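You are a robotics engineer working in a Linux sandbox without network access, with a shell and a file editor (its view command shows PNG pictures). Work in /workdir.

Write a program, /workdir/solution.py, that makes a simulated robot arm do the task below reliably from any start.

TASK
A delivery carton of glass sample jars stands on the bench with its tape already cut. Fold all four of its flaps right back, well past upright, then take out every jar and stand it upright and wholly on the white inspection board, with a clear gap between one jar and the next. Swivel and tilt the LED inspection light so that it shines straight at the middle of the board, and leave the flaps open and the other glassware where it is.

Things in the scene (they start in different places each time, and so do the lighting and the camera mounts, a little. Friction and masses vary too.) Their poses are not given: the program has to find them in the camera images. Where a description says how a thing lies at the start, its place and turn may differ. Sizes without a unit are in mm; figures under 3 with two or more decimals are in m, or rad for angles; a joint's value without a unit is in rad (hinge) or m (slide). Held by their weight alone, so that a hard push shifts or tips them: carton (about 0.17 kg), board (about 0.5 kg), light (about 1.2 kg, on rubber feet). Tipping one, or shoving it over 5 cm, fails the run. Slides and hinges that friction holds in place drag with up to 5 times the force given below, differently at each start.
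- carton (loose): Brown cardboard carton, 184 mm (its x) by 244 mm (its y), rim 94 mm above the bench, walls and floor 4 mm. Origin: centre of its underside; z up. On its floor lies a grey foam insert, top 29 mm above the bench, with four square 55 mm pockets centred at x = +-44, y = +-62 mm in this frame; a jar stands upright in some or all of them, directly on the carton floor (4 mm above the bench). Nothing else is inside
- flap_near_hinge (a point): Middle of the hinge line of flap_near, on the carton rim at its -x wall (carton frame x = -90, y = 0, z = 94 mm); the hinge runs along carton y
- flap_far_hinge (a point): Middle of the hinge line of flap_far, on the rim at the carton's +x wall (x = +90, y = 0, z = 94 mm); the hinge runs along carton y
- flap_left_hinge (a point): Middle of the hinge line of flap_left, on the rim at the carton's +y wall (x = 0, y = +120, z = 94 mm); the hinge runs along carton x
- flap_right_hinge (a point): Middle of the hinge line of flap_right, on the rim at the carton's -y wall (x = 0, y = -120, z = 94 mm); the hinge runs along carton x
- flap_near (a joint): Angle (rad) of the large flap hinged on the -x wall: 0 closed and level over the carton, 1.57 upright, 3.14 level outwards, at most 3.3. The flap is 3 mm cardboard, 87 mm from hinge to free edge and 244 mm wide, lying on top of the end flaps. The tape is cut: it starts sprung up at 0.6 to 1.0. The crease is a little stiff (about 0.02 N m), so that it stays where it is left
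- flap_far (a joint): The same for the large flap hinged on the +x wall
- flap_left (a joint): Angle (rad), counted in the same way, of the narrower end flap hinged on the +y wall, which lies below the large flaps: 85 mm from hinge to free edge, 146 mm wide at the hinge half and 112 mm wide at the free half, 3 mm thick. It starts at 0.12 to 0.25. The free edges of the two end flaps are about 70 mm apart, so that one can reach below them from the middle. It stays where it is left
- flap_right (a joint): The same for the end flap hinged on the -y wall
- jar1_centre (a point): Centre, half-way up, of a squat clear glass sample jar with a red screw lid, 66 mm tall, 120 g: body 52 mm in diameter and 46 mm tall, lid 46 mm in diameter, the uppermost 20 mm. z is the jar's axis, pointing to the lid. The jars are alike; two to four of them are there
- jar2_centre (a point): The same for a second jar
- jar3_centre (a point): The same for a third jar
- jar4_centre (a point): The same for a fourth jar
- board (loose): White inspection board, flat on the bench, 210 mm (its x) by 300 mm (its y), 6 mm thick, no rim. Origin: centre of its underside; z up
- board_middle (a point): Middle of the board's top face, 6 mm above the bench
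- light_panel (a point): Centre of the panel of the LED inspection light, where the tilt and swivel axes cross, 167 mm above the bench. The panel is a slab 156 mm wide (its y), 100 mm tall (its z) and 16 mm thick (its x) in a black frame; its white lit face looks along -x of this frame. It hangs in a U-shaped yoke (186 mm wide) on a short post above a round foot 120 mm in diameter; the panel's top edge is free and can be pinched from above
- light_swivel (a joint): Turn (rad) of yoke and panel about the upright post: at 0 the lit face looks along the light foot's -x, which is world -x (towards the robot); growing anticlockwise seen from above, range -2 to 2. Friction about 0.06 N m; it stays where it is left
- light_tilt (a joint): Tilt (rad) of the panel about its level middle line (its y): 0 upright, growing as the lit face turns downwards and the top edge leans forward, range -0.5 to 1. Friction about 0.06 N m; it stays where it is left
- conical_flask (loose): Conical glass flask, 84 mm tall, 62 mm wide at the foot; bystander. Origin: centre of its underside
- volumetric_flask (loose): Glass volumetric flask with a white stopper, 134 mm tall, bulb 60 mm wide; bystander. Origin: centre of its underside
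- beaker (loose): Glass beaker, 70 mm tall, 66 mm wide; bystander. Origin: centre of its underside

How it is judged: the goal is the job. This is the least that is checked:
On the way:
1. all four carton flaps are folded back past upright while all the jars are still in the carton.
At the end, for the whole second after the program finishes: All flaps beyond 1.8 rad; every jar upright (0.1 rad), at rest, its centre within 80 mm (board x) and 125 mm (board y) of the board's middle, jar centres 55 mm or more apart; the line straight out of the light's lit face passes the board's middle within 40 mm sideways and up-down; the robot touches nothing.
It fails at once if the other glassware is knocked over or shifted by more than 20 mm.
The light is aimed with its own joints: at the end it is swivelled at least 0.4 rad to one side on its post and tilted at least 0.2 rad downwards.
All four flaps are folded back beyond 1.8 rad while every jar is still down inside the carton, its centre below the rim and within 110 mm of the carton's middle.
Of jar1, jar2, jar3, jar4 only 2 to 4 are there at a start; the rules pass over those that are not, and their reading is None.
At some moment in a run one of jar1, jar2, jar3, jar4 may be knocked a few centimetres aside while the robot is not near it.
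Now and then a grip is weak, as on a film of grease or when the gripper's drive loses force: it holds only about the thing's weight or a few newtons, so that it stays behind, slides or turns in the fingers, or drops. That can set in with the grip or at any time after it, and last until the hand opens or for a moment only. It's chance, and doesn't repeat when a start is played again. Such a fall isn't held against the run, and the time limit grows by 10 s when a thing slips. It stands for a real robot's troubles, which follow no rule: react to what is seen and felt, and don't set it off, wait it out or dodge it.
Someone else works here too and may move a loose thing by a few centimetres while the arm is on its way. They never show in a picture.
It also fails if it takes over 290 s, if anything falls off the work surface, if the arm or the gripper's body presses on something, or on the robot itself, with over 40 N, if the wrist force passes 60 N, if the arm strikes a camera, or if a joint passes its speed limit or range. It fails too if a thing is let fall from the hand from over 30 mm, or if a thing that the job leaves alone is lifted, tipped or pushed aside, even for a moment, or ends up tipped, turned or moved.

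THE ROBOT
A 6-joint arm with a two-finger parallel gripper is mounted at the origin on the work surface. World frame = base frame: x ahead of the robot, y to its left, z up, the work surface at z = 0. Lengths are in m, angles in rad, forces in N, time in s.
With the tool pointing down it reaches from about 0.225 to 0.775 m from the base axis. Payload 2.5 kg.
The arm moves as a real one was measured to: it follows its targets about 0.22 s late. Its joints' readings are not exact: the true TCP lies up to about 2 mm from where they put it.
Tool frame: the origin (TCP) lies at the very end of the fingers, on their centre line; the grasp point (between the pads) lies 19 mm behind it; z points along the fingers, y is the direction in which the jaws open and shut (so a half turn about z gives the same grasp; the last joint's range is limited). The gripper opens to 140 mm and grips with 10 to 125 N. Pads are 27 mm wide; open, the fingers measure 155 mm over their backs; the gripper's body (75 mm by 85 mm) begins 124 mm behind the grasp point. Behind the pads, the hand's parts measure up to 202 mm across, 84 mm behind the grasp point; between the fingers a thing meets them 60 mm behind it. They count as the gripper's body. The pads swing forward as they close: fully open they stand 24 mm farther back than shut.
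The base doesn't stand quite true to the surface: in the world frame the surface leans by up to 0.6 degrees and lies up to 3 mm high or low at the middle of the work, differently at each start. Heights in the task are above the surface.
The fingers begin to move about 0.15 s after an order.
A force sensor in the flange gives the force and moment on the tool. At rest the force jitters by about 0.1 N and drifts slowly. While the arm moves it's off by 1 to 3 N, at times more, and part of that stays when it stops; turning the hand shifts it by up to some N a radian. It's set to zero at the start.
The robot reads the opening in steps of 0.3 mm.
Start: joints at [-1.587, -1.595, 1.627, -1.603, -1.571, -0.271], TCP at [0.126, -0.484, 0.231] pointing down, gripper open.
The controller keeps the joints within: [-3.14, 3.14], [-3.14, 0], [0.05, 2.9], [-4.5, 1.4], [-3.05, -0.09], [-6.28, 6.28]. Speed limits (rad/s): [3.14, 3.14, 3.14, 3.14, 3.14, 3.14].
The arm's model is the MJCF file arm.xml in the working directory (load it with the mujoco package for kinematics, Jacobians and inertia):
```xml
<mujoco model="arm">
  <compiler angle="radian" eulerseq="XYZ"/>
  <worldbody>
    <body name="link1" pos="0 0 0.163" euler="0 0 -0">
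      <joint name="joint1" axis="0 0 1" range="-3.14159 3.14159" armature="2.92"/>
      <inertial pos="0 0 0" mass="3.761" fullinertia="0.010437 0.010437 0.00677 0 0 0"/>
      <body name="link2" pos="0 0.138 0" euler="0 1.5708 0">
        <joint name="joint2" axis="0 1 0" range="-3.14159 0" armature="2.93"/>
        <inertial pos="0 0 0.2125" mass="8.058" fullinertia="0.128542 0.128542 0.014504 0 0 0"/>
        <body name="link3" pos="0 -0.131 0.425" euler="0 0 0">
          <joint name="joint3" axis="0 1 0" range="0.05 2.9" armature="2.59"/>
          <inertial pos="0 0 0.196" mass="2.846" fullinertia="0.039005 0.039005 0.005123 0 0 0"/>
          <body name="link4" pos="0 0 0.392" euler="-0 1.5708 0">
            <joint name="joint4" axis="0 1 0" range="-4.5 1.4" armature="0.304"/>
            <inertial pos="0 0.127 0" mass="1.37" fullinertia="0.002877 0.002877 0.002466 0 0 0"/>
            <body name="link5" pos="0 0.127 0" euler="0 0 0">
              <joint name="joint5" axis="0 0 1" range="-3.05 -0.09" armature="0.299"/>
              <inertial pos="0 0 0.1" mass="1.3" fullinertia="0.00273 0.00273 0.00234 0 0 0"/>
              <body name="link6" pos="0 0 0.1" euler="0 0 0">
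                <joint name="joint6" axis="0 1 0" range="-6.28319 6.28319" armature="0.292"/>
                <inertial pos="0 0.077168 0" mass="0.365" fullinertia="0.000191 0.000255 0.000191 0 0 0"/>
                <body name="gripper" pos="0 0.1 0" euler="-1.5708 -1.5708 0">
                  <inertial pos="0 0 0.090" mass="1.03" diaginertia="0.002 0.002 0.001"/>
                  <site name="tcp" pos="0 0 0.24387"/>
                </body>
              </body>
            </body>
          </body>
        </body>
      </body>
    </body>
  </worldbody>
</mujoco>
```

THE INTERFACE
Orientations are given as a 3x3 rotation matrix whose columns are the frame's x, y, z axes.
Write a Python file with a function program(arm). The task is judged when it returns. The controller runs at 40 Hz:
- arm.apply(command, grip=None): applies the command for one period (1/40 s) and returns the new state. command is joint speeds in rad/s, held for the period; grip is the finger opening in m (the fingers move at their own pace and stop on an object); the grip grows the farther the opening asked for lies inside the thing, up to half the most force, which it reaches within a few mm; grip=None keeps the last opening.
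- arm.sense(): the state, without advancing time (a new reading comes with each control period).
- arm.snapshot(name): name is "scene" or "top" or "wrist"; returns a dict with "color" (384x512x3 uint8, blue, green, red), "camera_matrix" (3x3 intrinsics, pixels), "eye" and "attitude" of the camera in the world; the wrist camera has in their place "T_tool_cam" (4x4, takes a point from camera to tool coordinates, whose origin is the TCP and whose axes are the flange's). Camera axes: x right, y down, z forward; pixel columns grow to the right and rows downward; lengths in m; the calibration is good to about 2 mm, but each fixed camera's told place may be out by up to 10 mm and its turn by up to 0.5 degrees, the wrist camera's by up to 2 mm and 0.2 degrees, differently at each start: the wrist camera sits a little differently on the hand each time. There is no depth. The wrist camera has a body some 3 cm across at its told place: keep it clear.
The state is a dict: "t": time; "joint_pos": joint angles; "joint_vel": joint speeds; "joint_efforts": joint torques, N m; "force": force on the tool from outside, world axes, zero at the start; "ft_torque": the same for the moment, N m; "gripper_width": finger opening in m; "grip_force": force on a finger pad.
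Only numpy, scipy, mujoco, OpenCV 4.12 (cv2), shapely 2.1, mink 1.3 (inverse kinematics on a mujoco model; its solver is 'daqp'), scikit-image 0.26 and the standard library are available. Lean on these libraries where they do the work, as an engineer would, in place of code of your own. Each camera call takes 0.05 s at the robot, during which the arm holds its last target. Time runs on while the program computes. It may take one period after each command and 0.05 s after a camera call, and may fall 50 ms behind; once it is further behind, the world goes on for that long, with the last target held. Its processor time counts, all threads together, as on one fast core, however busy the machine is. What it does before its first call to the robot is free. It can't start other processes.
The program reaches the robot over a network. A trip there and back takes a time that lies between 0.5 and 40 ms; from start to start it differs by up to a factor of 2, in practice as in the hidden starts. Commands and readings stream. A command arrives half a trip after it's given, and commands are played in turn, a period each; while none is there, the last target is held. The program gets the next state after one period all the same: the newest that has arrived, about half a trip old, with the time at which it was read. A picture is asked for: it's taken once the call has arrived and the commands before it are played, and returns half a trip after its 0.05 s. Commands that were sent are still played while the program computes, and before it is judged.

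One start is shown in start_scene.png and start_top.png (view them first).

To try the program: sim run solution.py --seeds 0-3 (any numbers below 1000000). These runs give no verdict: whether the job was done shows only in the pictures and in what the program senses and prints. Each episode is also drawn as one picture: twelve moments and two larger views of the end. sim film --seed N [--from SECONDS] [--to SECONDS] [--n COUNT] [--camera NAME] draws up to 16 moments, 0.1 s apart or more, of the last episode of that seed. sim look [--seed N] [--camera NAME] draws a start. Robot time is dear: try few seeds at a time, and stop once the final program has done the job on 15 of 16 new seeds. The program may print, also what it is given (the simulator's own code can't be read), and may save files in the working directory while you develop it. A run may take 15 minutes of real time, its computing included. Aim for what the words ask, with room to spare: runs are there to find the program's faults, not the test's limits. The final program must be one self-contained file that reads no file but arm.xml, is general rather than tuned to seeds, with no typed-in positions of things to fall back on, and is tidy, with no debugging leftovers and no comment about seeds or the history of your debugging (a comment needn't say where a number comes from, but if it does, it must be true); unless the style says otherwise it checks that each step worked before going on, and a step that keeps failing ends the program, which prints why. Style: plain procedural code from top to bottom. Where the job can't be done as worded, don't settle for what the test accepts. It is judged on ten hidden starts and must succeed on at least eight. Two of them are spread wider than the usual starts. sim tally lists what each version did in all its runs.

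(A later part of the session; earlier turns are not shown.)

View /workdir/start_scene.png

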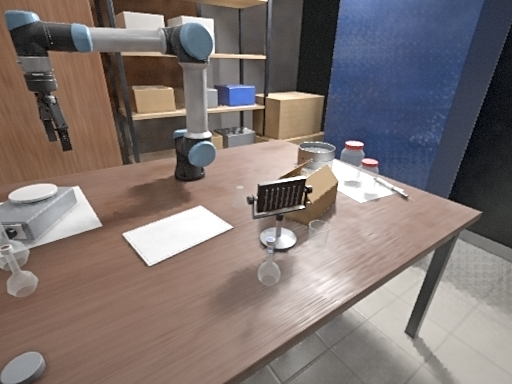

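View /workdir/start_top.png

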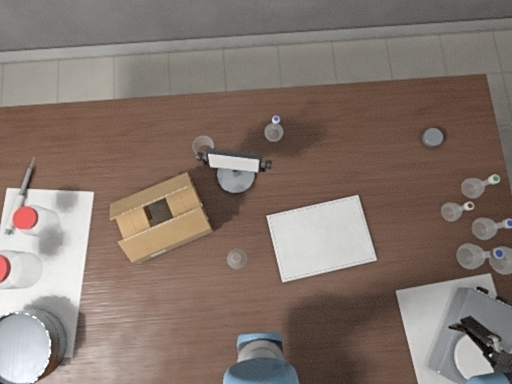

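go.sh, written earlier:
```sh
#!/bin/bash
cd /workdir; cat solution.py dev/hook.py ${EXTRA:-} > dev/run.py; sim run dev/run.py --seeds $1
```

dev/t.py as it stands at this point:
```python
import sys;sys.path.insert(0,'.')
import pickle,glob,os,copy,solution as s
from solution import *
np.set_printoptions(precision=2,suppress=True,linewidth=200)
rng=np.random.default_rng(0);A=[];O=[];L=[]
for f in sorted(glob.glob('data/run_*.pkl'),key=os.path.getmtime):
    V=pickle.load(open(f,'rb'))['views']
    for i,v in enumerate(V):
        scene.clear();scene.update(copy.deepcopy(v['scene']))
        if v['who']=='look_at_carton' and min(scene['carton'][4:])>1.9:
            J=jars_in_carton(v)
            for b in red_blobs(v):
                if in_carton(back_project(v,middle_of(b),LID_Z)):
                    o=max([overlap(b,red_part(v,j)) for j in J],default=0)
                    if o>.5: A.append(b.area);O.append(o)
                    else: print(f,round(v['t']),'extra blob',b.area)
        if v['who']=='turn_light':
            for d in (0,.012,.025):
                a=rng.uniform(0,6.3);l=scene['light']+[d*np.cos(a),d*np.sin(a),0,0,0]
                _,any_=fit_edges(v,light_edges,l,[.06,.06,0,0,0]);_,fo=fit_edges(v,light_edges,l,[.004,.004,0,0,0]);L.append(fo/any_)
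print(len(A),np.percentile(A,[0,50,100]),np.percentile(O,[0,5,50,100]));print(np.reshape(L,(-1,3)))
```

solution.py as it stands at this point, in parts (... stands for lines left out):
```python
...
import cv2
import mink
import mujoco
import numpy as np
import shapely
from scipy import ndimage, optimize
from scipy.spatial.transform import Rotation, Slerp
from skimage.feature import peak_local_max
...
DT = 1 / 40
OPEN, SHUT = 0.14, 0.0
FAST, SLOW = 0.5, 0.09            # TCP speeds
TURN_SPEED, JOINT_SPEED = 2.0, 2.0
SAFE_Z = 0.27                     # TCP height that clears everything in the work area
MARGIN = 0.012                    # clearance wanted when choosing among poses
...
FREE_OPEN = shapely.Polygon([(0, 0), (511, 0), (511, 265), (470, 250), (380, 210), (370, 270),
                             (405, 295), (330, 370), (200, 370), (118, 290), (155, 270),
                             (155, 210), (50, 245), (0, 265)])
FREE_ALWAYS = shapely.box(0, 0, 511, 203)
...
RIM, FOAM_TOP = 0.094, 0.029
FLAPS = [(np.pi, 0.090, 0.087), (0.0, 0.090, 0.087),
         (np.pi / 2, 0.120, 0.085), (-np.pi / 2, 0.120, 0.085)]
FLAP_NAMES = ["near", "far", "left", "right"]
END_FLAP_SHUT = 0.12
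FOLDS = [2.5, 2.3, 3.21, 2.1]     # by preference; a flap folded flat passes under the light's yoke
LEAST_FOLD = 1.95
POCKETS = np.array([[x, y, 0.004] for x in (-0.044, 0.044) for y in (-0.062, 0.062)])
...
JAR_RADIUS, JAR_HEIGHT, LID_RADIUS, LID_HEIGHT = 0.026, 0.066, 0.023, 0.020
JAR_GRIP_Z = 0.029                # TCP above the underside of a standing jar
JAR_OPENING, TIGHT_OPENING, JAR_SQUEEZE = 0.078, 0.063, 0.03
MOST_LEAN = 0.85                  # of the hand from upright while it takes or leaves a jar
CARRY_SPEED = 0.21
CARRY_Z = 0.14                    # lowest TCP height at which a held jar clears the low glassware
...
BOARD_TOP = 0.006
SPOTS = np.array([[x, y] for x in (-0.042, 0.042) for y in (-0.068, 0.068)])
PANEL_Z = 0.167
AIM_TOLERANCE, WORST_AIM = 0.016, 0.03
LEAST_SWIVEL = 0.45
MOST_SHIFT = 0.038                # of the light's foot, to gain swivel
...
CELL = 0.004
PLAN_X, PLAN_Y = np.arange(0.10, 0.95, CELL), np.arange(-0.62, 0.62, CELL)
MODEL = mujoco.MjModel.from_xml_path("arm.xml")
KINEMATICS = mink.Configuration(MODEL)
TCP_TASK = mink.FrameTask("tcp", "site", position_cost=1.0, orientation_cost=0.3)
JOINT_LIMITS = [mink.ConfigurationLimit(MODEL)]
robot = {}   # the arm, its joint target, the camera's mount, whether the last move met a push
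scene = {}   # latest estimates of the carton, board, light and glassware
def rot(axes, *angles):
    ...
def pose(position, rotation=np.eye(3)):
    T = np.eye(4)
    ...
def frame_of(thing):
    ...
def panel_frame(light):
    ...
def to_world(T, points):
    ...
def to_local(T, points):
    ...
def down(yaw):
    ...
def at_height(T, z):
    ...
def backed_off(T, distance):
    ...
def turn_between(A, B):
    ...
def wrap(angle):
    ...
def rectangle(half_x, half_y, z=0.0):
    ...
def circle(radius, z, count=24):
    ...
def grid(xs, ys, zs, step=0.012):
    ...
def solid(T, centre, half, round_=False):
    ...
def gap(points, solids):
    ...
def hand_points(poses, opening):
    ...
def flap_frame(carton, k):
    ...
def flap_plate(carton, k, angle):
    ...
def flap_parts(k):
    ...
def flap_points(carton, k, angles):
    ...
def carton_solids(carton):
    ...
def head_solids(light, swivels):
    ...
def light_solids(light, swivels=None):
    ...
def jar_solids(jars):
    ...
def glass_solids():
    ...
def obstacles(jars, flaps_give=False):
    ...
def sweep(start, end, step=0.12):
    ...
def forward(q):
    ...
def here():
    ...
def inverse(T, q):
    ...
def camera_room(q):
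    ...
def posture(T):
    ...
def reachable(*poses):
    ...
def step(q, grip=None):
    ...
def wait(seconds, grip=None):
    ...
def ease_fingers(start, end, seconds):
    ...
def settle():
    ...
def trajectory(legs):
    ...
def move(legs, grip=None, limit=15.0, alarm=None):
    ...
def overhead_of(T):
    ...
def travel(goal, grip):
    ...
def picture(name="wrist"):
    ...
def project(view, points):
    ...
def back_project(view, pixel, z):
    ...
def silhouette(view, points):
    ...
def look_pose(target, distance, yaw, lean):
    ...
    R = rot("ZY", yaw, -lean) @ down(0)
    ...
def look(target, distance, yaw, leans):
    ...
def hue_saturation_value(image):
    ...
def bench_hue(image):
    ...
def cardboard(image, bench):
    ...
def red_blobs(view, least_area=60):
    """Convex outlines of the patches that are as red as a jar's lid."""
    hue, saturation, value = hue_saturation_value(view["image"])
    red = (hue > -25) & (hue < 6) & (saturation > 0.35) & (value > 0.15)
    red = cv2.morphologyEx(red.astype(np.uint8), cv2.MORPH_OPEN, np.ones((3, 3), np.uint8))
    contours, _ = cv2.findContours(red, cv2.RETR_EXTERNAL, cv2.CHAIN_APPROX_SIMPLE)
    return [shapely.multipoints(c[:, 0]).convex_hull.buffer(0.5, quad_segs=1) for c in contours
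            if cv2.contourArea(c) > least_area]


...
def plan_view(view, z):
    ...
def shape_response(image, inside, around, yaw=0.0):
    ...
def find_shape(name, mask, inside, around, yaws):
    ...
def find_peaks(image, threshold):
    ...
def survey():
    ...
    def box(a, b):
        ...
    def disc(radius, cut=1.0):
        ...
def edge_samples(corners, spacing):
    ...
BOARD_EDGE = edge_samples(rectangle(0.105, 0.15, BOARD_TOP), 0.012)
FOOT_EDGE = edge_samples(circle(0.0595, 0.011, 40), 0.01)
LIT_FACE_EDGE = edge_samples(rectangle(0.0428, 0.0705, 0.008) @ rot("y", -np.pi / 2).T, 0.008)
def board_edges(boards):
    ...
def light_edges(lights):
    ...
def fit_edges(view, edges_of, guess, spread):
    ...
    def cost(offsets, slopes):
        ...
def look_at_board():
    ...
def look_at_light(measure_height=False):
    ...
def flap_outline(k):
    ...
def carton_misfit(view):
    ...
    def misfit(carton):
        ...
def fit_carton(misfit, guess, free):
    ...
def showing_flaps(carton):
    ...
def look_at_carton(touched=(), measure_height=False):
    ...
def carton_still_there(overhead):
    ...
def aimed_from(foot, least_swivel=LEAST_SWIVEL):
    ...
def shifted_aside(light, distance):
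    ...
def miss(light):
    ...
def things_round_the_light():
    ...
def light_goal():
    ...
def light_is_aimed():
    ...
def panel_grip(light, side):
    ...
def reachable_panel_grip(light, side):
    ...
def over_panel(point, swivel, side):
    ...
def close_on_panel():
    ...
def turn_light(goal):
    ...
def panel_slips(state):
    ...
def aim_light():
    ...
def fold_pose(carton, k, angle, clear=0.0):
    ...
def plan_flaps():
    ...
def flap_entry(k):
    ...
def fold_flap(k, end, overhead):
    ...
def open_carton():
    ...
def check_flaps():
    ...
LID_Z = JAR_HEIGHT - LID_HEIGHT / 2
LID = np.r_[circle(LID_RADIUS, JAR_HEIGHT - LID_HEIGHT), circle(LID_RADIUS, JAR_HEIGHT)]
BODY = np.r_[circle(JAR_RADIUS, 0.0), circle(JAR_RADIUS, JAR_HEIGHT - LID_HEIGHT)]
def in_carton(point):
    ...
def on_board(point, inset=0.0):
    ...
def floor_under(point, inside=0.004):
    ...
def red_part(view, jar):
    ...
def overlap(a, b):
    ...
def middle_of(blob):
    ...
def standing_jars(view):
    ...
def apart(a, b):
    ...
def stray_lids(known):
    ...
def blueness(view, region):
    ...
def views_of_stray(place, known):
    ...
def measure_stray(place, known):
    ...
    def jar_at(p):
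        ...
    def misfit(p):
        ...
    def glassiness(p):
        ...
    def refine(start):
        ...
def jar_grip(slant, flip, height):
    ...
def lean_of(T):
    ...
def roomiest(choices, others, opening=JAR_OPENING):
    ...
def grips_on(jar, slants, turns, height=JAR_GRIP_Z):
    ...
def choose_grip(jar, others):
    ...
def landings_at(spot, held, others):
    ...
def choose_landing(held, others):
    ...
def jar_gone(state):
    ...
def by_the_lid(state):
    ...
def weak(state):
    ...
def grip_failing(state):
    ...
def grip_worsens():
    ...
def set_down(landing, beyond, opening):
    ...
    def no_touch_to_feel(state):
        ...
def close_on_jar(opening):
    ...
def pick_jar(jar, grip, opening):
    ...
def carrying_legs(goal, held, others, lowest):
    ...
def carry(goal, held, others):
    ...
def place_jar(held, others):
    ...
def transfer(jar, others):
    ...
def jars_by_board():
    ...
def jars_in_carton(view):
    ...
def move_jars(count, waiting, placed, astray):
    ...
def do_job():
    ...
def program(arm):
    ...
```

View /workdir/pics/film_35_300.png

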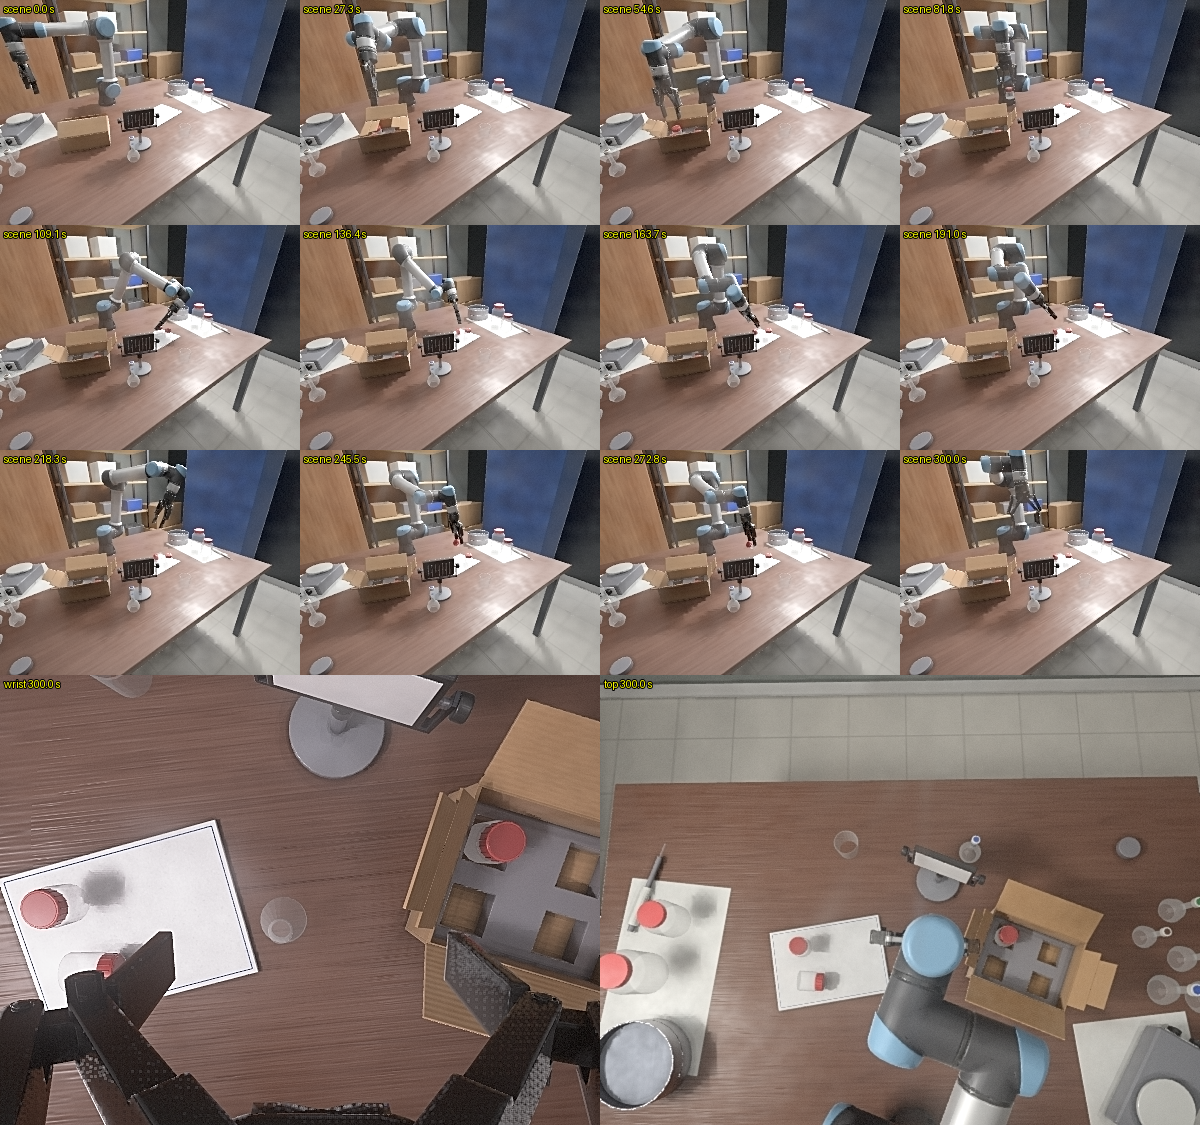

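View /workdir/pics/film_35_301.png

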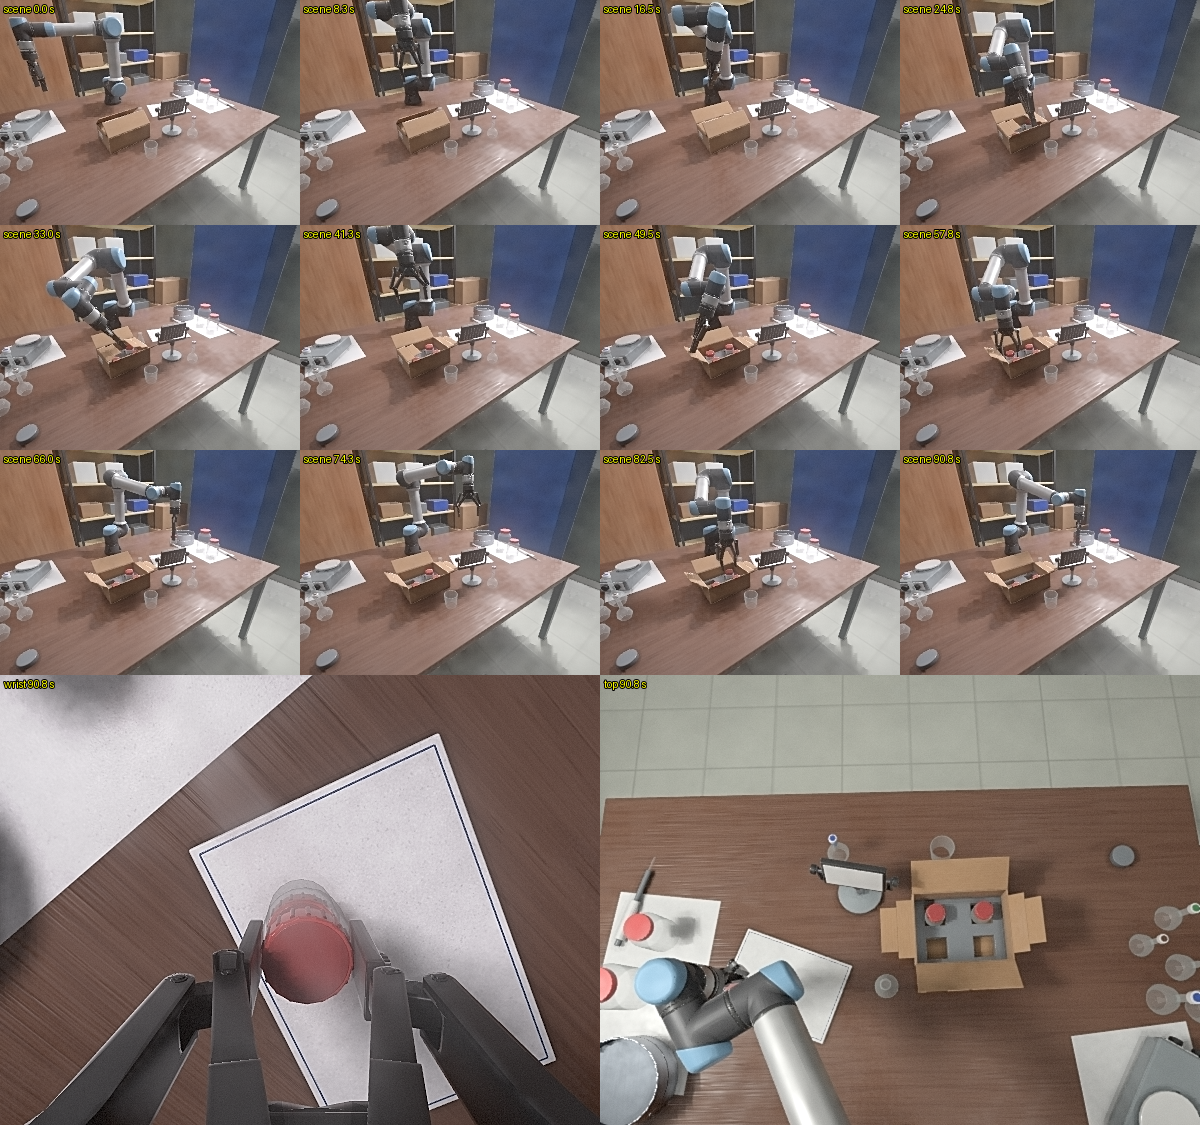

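```bash
cd /workdir && sim film --seed 301 --from 73 --to 90.7 --n 16 --camera wrist; sim film --seed 300 --from 86 --to 112 --n 16 --camera wrist; ls -t pics | head -3
```

```text
picture: /workdir/pics/part_1_301.png
picture: /workdir/pics/part_2_300.png
part_2_300.png
part_1_301.png
film_35_307.png
```

View /workdir/pics/part_1_301.png

View /workdir/pics/part_2_300.png

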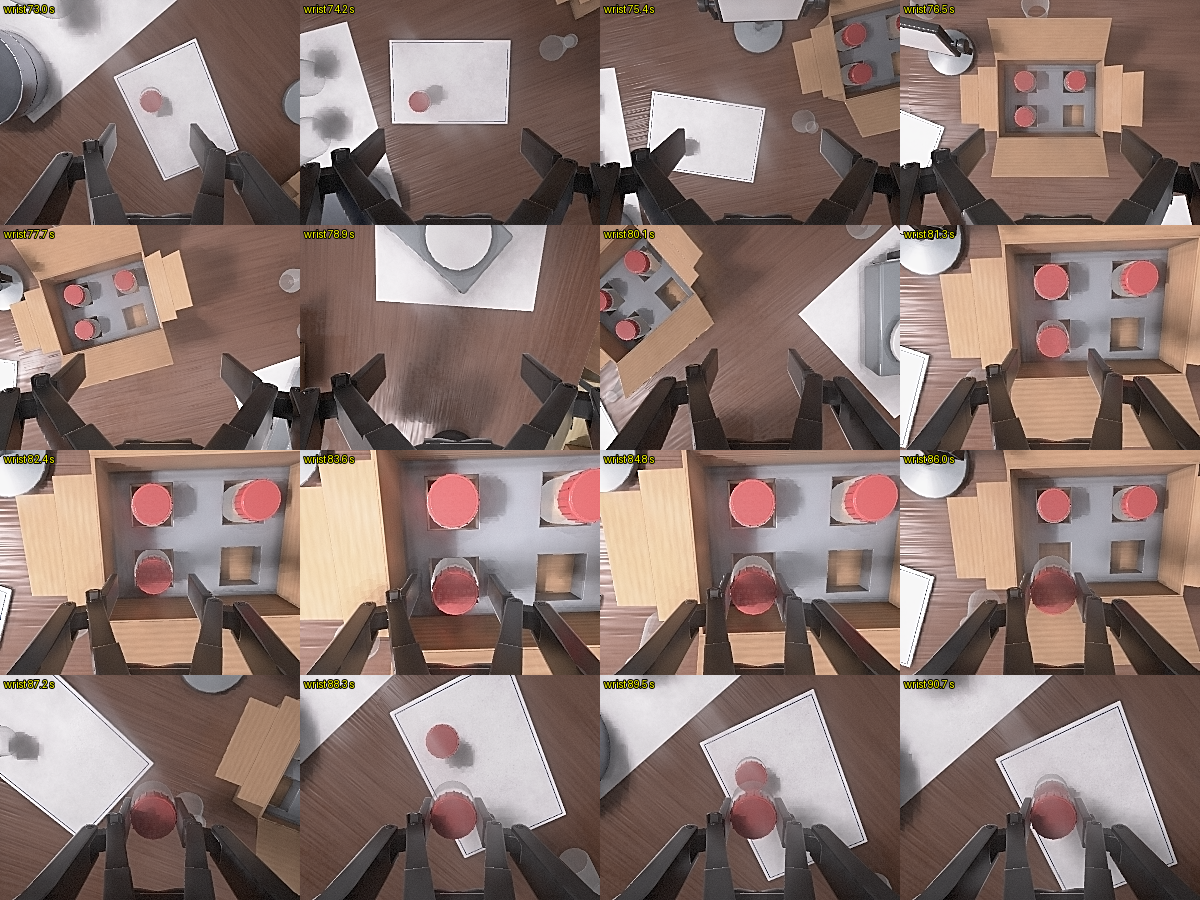

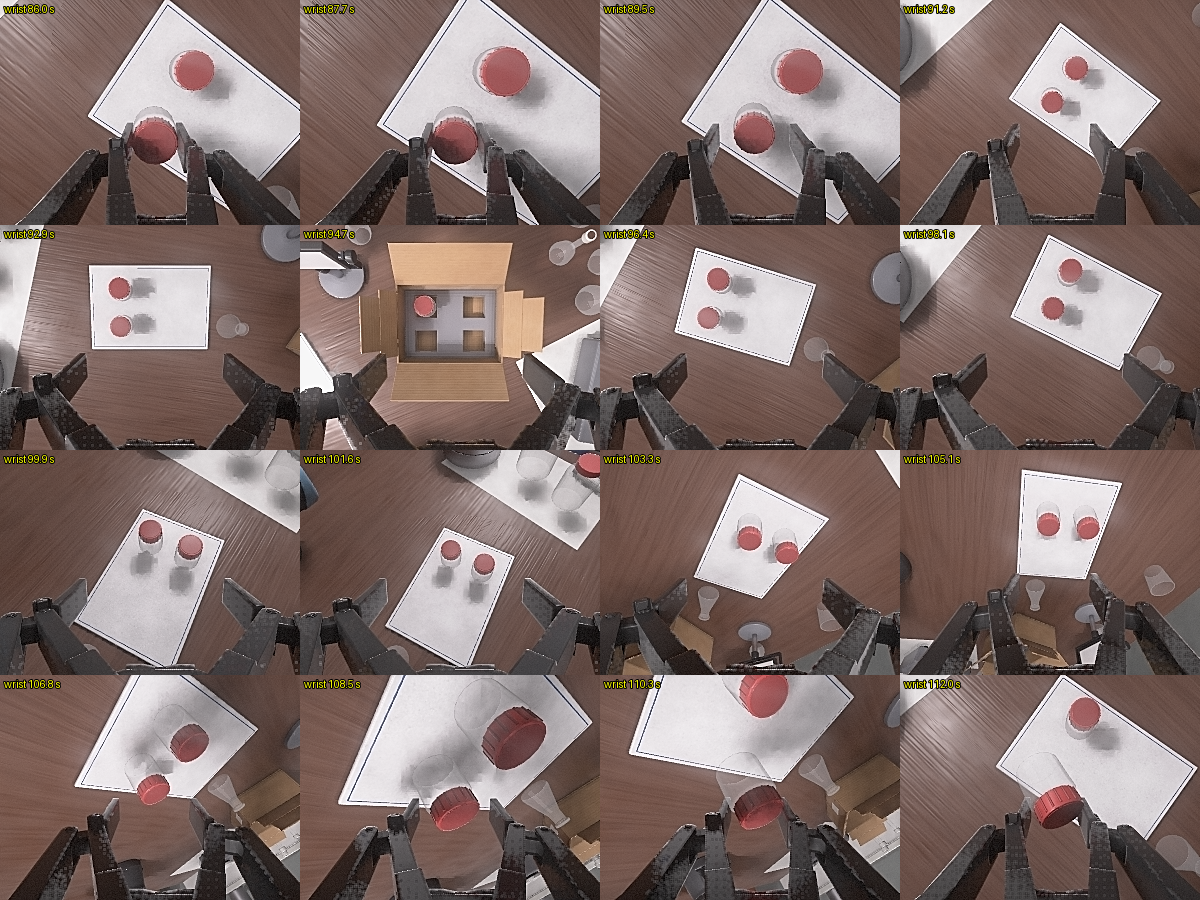

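```bash
cd /workdir && cat > dev/stop.py <<'E'

# development only: end the run once the first search has its pictures
def measure_stray(place,known):
    views_of_stray(place,known);raise RuntimeError('enough')
_sl=stray_lids
def stray_lids(known):
    return _sl(known) or [to_world(frame_of(scene['board']),[-.042,.068,.04])]
E
EXTRA=dev/stop.py dev/go.sh 300,301 2>&1 | grep -v -E "fold_flap|np.True_|look_at_carton"; cat dev/views.py
```

```text
seed 300: ran (103.82 s, 5.94 s of it while the program computed)
  peaks (forces smoothed over 0.04 s; joint_speed as a share of its limit): {'wrist_N': 15.38, 'joint_speed': 0.63}; upsets: ['board was moved 15 mm at 61.6 s']
  printed:
       4.1 look_at_board [ 0.459  0.219 -0.002  0.164]
       5.9 look_at_light (array([ 0.667, -0.086, -0.002, -0.377, -0.07 ]), array([-0.971,  0.412]))
      52.9 flaps folded back to [2.45 2.56 2.3  2.57]
      53.0 choose_grip (array([ 0.376, -0.344,  0.033]), array([0.   , 0.   , 0.078]))
      63.2 the board has moved
      69.4 set_down [0.475 0.287 0.033]
      71.9 jars_by_board ([array([0.044, 0.069])], 0)
      74.1 choose_grip (array([ 0.458, -0.378,  0.033]), array([0.   , 0.   , 0.078]))
      84.1 fit_edges 0.59
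      90.4 set_down [0.392 0.273 0.033]
      93.0 jars_by_board ([array([0.044, 0.069])], 0)
      95.1 a jar is missing: looking for it
     102.5 stopped: enough
     102.5 grip dips at []
     102.5 saved data/run_432_-295.pkl
seed 301: ran (88.95 s, 7.0 s of it while the program computed)
  peaks (forces smoothed over 0.04 s; joint_speed as a share of its limit): {'wrist_N': 15.83, 'joint_speed': 0.63}; upsets: ['board was moved 23 mm at 63.4 s']
  printed:
       4.4 look_at_board [ 0.402  0.299 -0.004 -0.36 ]
       6.1 look_at_light (array([ 0.666,  0.111, -0.002, -0.172, -0.23 ]), array([-0.618,  0.465]))
      55.0 flaps folded back to [2.49 2.51 3.21 2.5 ]
      55.0 choose_grip (array([ 0.51 , -0.219,  0.032]), array([0.   , 0.   , 0.078]))
      65.0 fit_edges 0.53
      65.0 the board has moved
      71.4 set_down [0.405 0.389 0.031]
      74.3 jars_by_board ([], 0)
      76.8 a jar is missing: looking for it
      87.7 stopped: enough
      87.7 grip dips at []
      87.7 saved data/run_548_-163.pkl
seed 300 drawn, picture: /workdir/pics/film_37_300.png
seed 301 drawn, picture: /workdir/pics/film_37_301.png
2 run
import sys;sys.path.insert(0,'.')
import pickle
from solution import *
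L=pickle.load(open(sys.argv[1],'rb'));V=L['views']
t0,t1=(float(sys.argv[2]),float(sys.argv[3])) if len(sys.argv)>3 else (0,999)
who=sys.argv[4].split(',') if len(sys.argv)>4 else None
out=[]
for i,v in enumerate(V):
    if not t0<=v['t']<=t1 or (who and v['who'] not in who): continue
    sc=V[i+1]['scene'] if i+1<len(V) else L['scene'];im=v['image'].copy()
    if 'carton' in sc:
        c=sc['carton'];loops=[to_world(flap_plate(c,k,c[4+k]),flap_outline(k)) for k in range(4)] if 'carton' in v['who'] else []
        if v['who'] in('look_at_light','turn_light'): loops=np.split(light_edges(sc['light'][None])[0,0],[LIT_FACE_EDGE.shape[1]])
        if 'board' in v['who']: loops=[board_edges(sc['board'][None])[0,0]]
        for P in loops: cv2.polylines(im,[(project(v,P)*16).astype(np.int32)],True,(0,255,0),1,cv2.LINE_AA,4)
    cv2.putText(im,f"{i} {v['t']:.1f} {v['who']}",(3,14),0,.5,(0,255,255),1);out.append(im)
out=out[:20];n=4 if len(out)>6 else 3
out+=[out[0]*0]*(-len(out)%n)
cv2.imwrite('m.png',np.vstack([np.hstack(out[r:r+n]) for r in range(0,len(out),n)]))
```

```bash
cd /workdir && cat > dev/t.py <<'E'
import sys;sys.path.insert(0,'.')
import pickle
from solution import *
np.set_printoptions(precision=2,suppress=True,linewidth=200)
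rows=[]
for f,t0,p in (('data/run_432_-295.pkl',92,[.392,.273,.062]),('data/run_548_-163.pkl',74,[.405,.389,.062])):
    V=[v for v in pickle.load(open(f,'rb'))['views'] if v['t']>t0 and v['who']!='look_at_carton']
    for v in V:
        u,w=project(v,p).astype(int);h,s,val=hue_saturation_value(v['image'])
        if not(0<u<512 and 0<w<384): continue
        sl=np.s_[max(w-40,0):w+40,max(u-40,0):u+40];im=v['image'].copy()
        for b in red_blobs(v,10): cv2.polylines(im,[shapely.get_coordinates(b).astype(np.int32)],True,(0,255,0))
        print(v['who'],v['image'][w,u],h[w,u-9:u+10:3],s[w,u-9:u+10:3],val[w,u], 'bench',bench_hue(v['image']))
        g=lambda x:cv2.cvtColor(np.clip(x*255,0,255).astype(np.uint8),cv2.COLOR_GRAY2BGR)
        rows.append(np.vstack([cv2.resize(x[sl],(160,160),interpolation=0) for x in (im,g((h+20)/50),g(s*1.6))]))
cv2.imwrite('m.png',np.hstack(rows))
E
python dev/t.py
```

View /workdir/m.png

```text
look_at_board [128 125 179] [-2.67 -2.45 -2.94 -3.04 -2.58 -2.7  -2.95] [0.31 0.3  0.31 0.3  0.3  0.3  0.31] 0.7008476 bench 13.431824
stray_lids [119 122 190] [ 9.24  3.95  3.08  2.62  3.39  4.35 11.13] [0.11 0.34 0.38 0.37 0.37 0.33 0.12] 0.7418143 bench 19.011314
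views_of_stray [ 97  95 162] [-1.69 -1.81 -1.79 -1.79 -1.8  -1.71 -1.82] [0.41 0.41 0.42 0.42 0.42 0.42 0.42] 0.63145 bench 13.27626
views_of_stray [ 92  90 156] [-1.93 -2.22 -1.87 -1.79 -1.77 -1.45 -1.33] [0.41 0.41 0.41 0.42 0.42 0.42 0.42] 0.6161602 bench 13.014206
views_of_stray [ 92  90 171] [-1.4  -1.47 -1.49 -1.36 -1.07 -1.13 -1.28] [0.47 0.46 0.48 0.48 0.46 0.47 0.47] 0.66647 bench 14.236694
look_at_board [124 121 171] [-3.56 -3.74 -3.51 -3.64 -4.24 -4.13 -4.26] [0.31 0.3  0.3  0.29 0.28 0.27 0.25] 0.6614956 bench 14.0578
stray_lids [137 140 194] [47.06 12.31  4.3   3.35  3.09  2.91  2.67] [0.03 0.09 0.25 0.29 0.3  0.33 0.37] 0.7664204 bench 20.591644
stray_lids [140 144 198] [41.67 12.25  4.79  3.49  3.05  2.92  2.93] [0.03 0.09 0.25 0.29 0.31 0.33 0.37] 0.7753998 bench 20.61673
views_of_stray [121 118 158] [-5.14 -5.06 -5.32 -4.51 -4.07 -3.94 -3.25] [0.23 0.23 0.24 0.25 0.28 0.3  0.31] 0.6211732 bench 14.235069
views_of_stray [111 109 152] [-4.66 -4.66 -4.34 -3.07 -3.74 -3.17 -2.9 ] [0.24 0.25 0.27 0.29 0.32 0.34 0.36] 0.59536874 bench 14.25444
views_of_stray [112 110 153] [-3.79 -3.18 -3.05 -2.96 -2.82 -2.87 -3.22] [0.27 0.28 0.28 0.28 0.28 0.28 0.28] 0.60563517 bench 14.841965
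```

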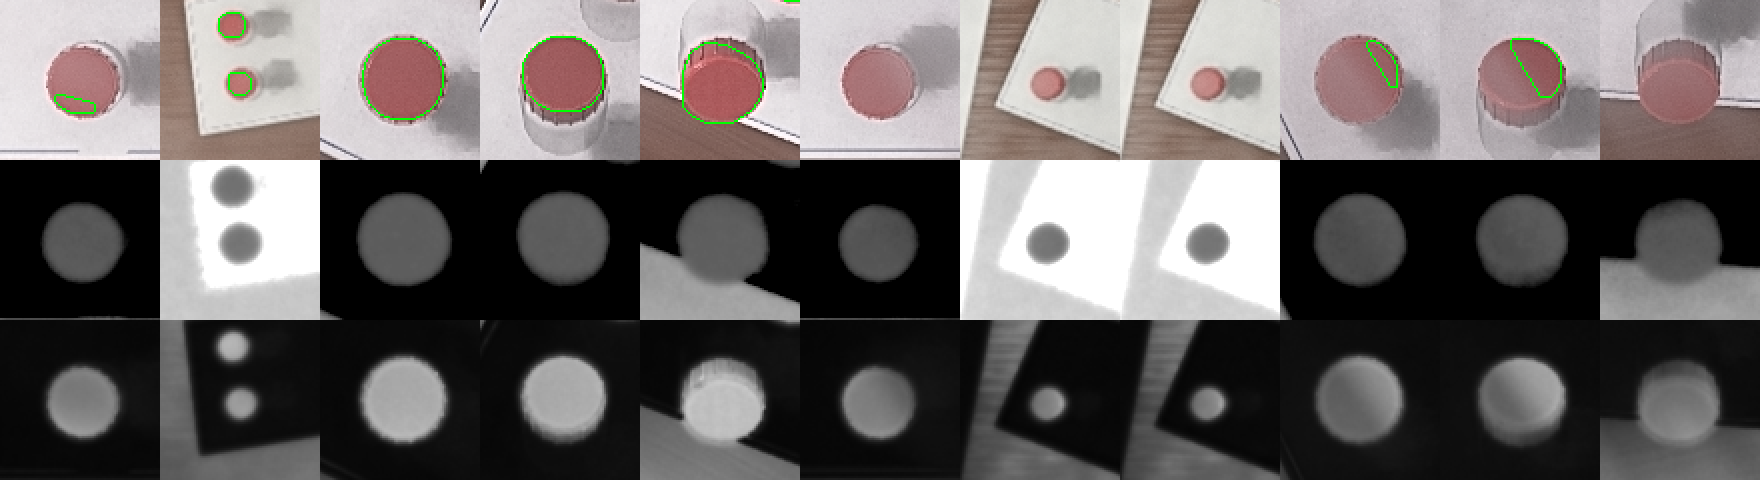

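```bash
cd /workdir && cp solution.py dev/before.py && python - <<'E'
s=open('solution.py').read()
a=s[s.index('    red = (hue > -25) & (hue < 6)'):s.index('    contours, _ = cv2.findContours(red')]
b='''    red = (hue > -25) & (hue < 6) & (saturation > 0.14) & (value > 0.15)
    # Glare pales a lid, so each patch is trimmed according to its own saturation.
    count, patches = cv2.connectedComponents(red.astype(np.uint8))
    usual = np.bincount(patches.ravel(), saturation.ravel()) / np.bincount(patches.ravel())
    red &= saturation > 0.7 * usual[patches]
    red = cv2.morphologyEx(red.astype(np.uint8), cv2.MORPH_OPEN, np.ones((3, 3), np.uint8))
'''
open('solution.py','w').write(s.replace(a,b).replace("count, patches =","_, patches ="))
E
cat > dev/t.py <<'E'
import sys;sys.path.insert(0,'.');sys.path.insert(0,'dev')
import pickle,glob,os,copy,solution as s,before as b
from solution import *
np.set_printoptions(precision=2,suppress=True,linewidth=200)
tiles=[];O={};BH=[]
for f in sorted(glob.glob('data/run_*.pkl'),key=os.path.getmtime):
    V=pickle.load(open(f,'rb'))['views']
    for v in V:
        if 'bench_hue' not in v['scene'] or 'free' not in v: continue
        scene.clear();scene.update(copy.deepcopy(v['scene']));b.scene.update(scene)
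        new,old=red_blobs(v,12 if v['name']=='top' else 60),b.red_blobs(v,12)
        for m,k in((s,'new'),(b,'old')):
            if v['who'] in('look_at_board','look_at_carton','place_jar'):
                for j in m.standing_jars(v): O.setdefault((v['who'],k),[]).append(max(overlap(x,red_part(v,j)) for x in (new if m is s else old)))
        for n in new:
            o=max([overlap(n,x) for x in old],default=0)
            if o<.6 and v['who'] in('look_at_board','look_at_carton','place_jar','pick_jar','stray_lids','views_of_stray'):
                im=v['image'].copy();cv2.polylines(im,[shapely.get_coordinates(n).astype(np.int32)],True,(0,255,0))
                u,w=map(int,middle_of(n));t=cv2.copyMakeBorder(im,50,50,50,50,0)[w:w+100,u:u+100].copy();cv2.putText(t,v['who'][-8:]+f[9:12],(2,10),0,.35,(0,255,255));tiles.append(t)
    BH.append(scene['bench_hue'])
print(np.array(BH))
for k,o in sorted(O.items()): print(k,len(o),np.percentile(o,[0,5,50,100]))
print(len(tiles));tiles=tiles[::len(tiles)//168+1]
tiles+=[tiles[0]*0]*(-len(tiles)%14)
cv2.imwrite('m.png',np.vstack([np.hstack(tiles[i:i+14]) for i in range(0,len(tiles),14)]))
E
python dev/t.py
```

View /workdir/m.png

```text
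[14.93 16.36 14.6  16.23 12.54 14.85 14.13 14.32 13.79 15.94 14.98 14.1  13.42]
('look_at_board', 'new') 115 [0.91 0.92 0.94 0.96]
('look_at_board', 'old') 113 [0.81 0.84 0.91 0.94]
('look_at_carton', 'new') 114 [0.86 0.87 0.92 0.96]
('look_at_carton', 'old') 114 [0.86 0.9  0.93 0.96]
('place_jar', 'new') 23 [0.86 0.88 0.92 0.94]
('place_jar', 'old') 23 [0.83 0.85 0.91 0.93]
169
```

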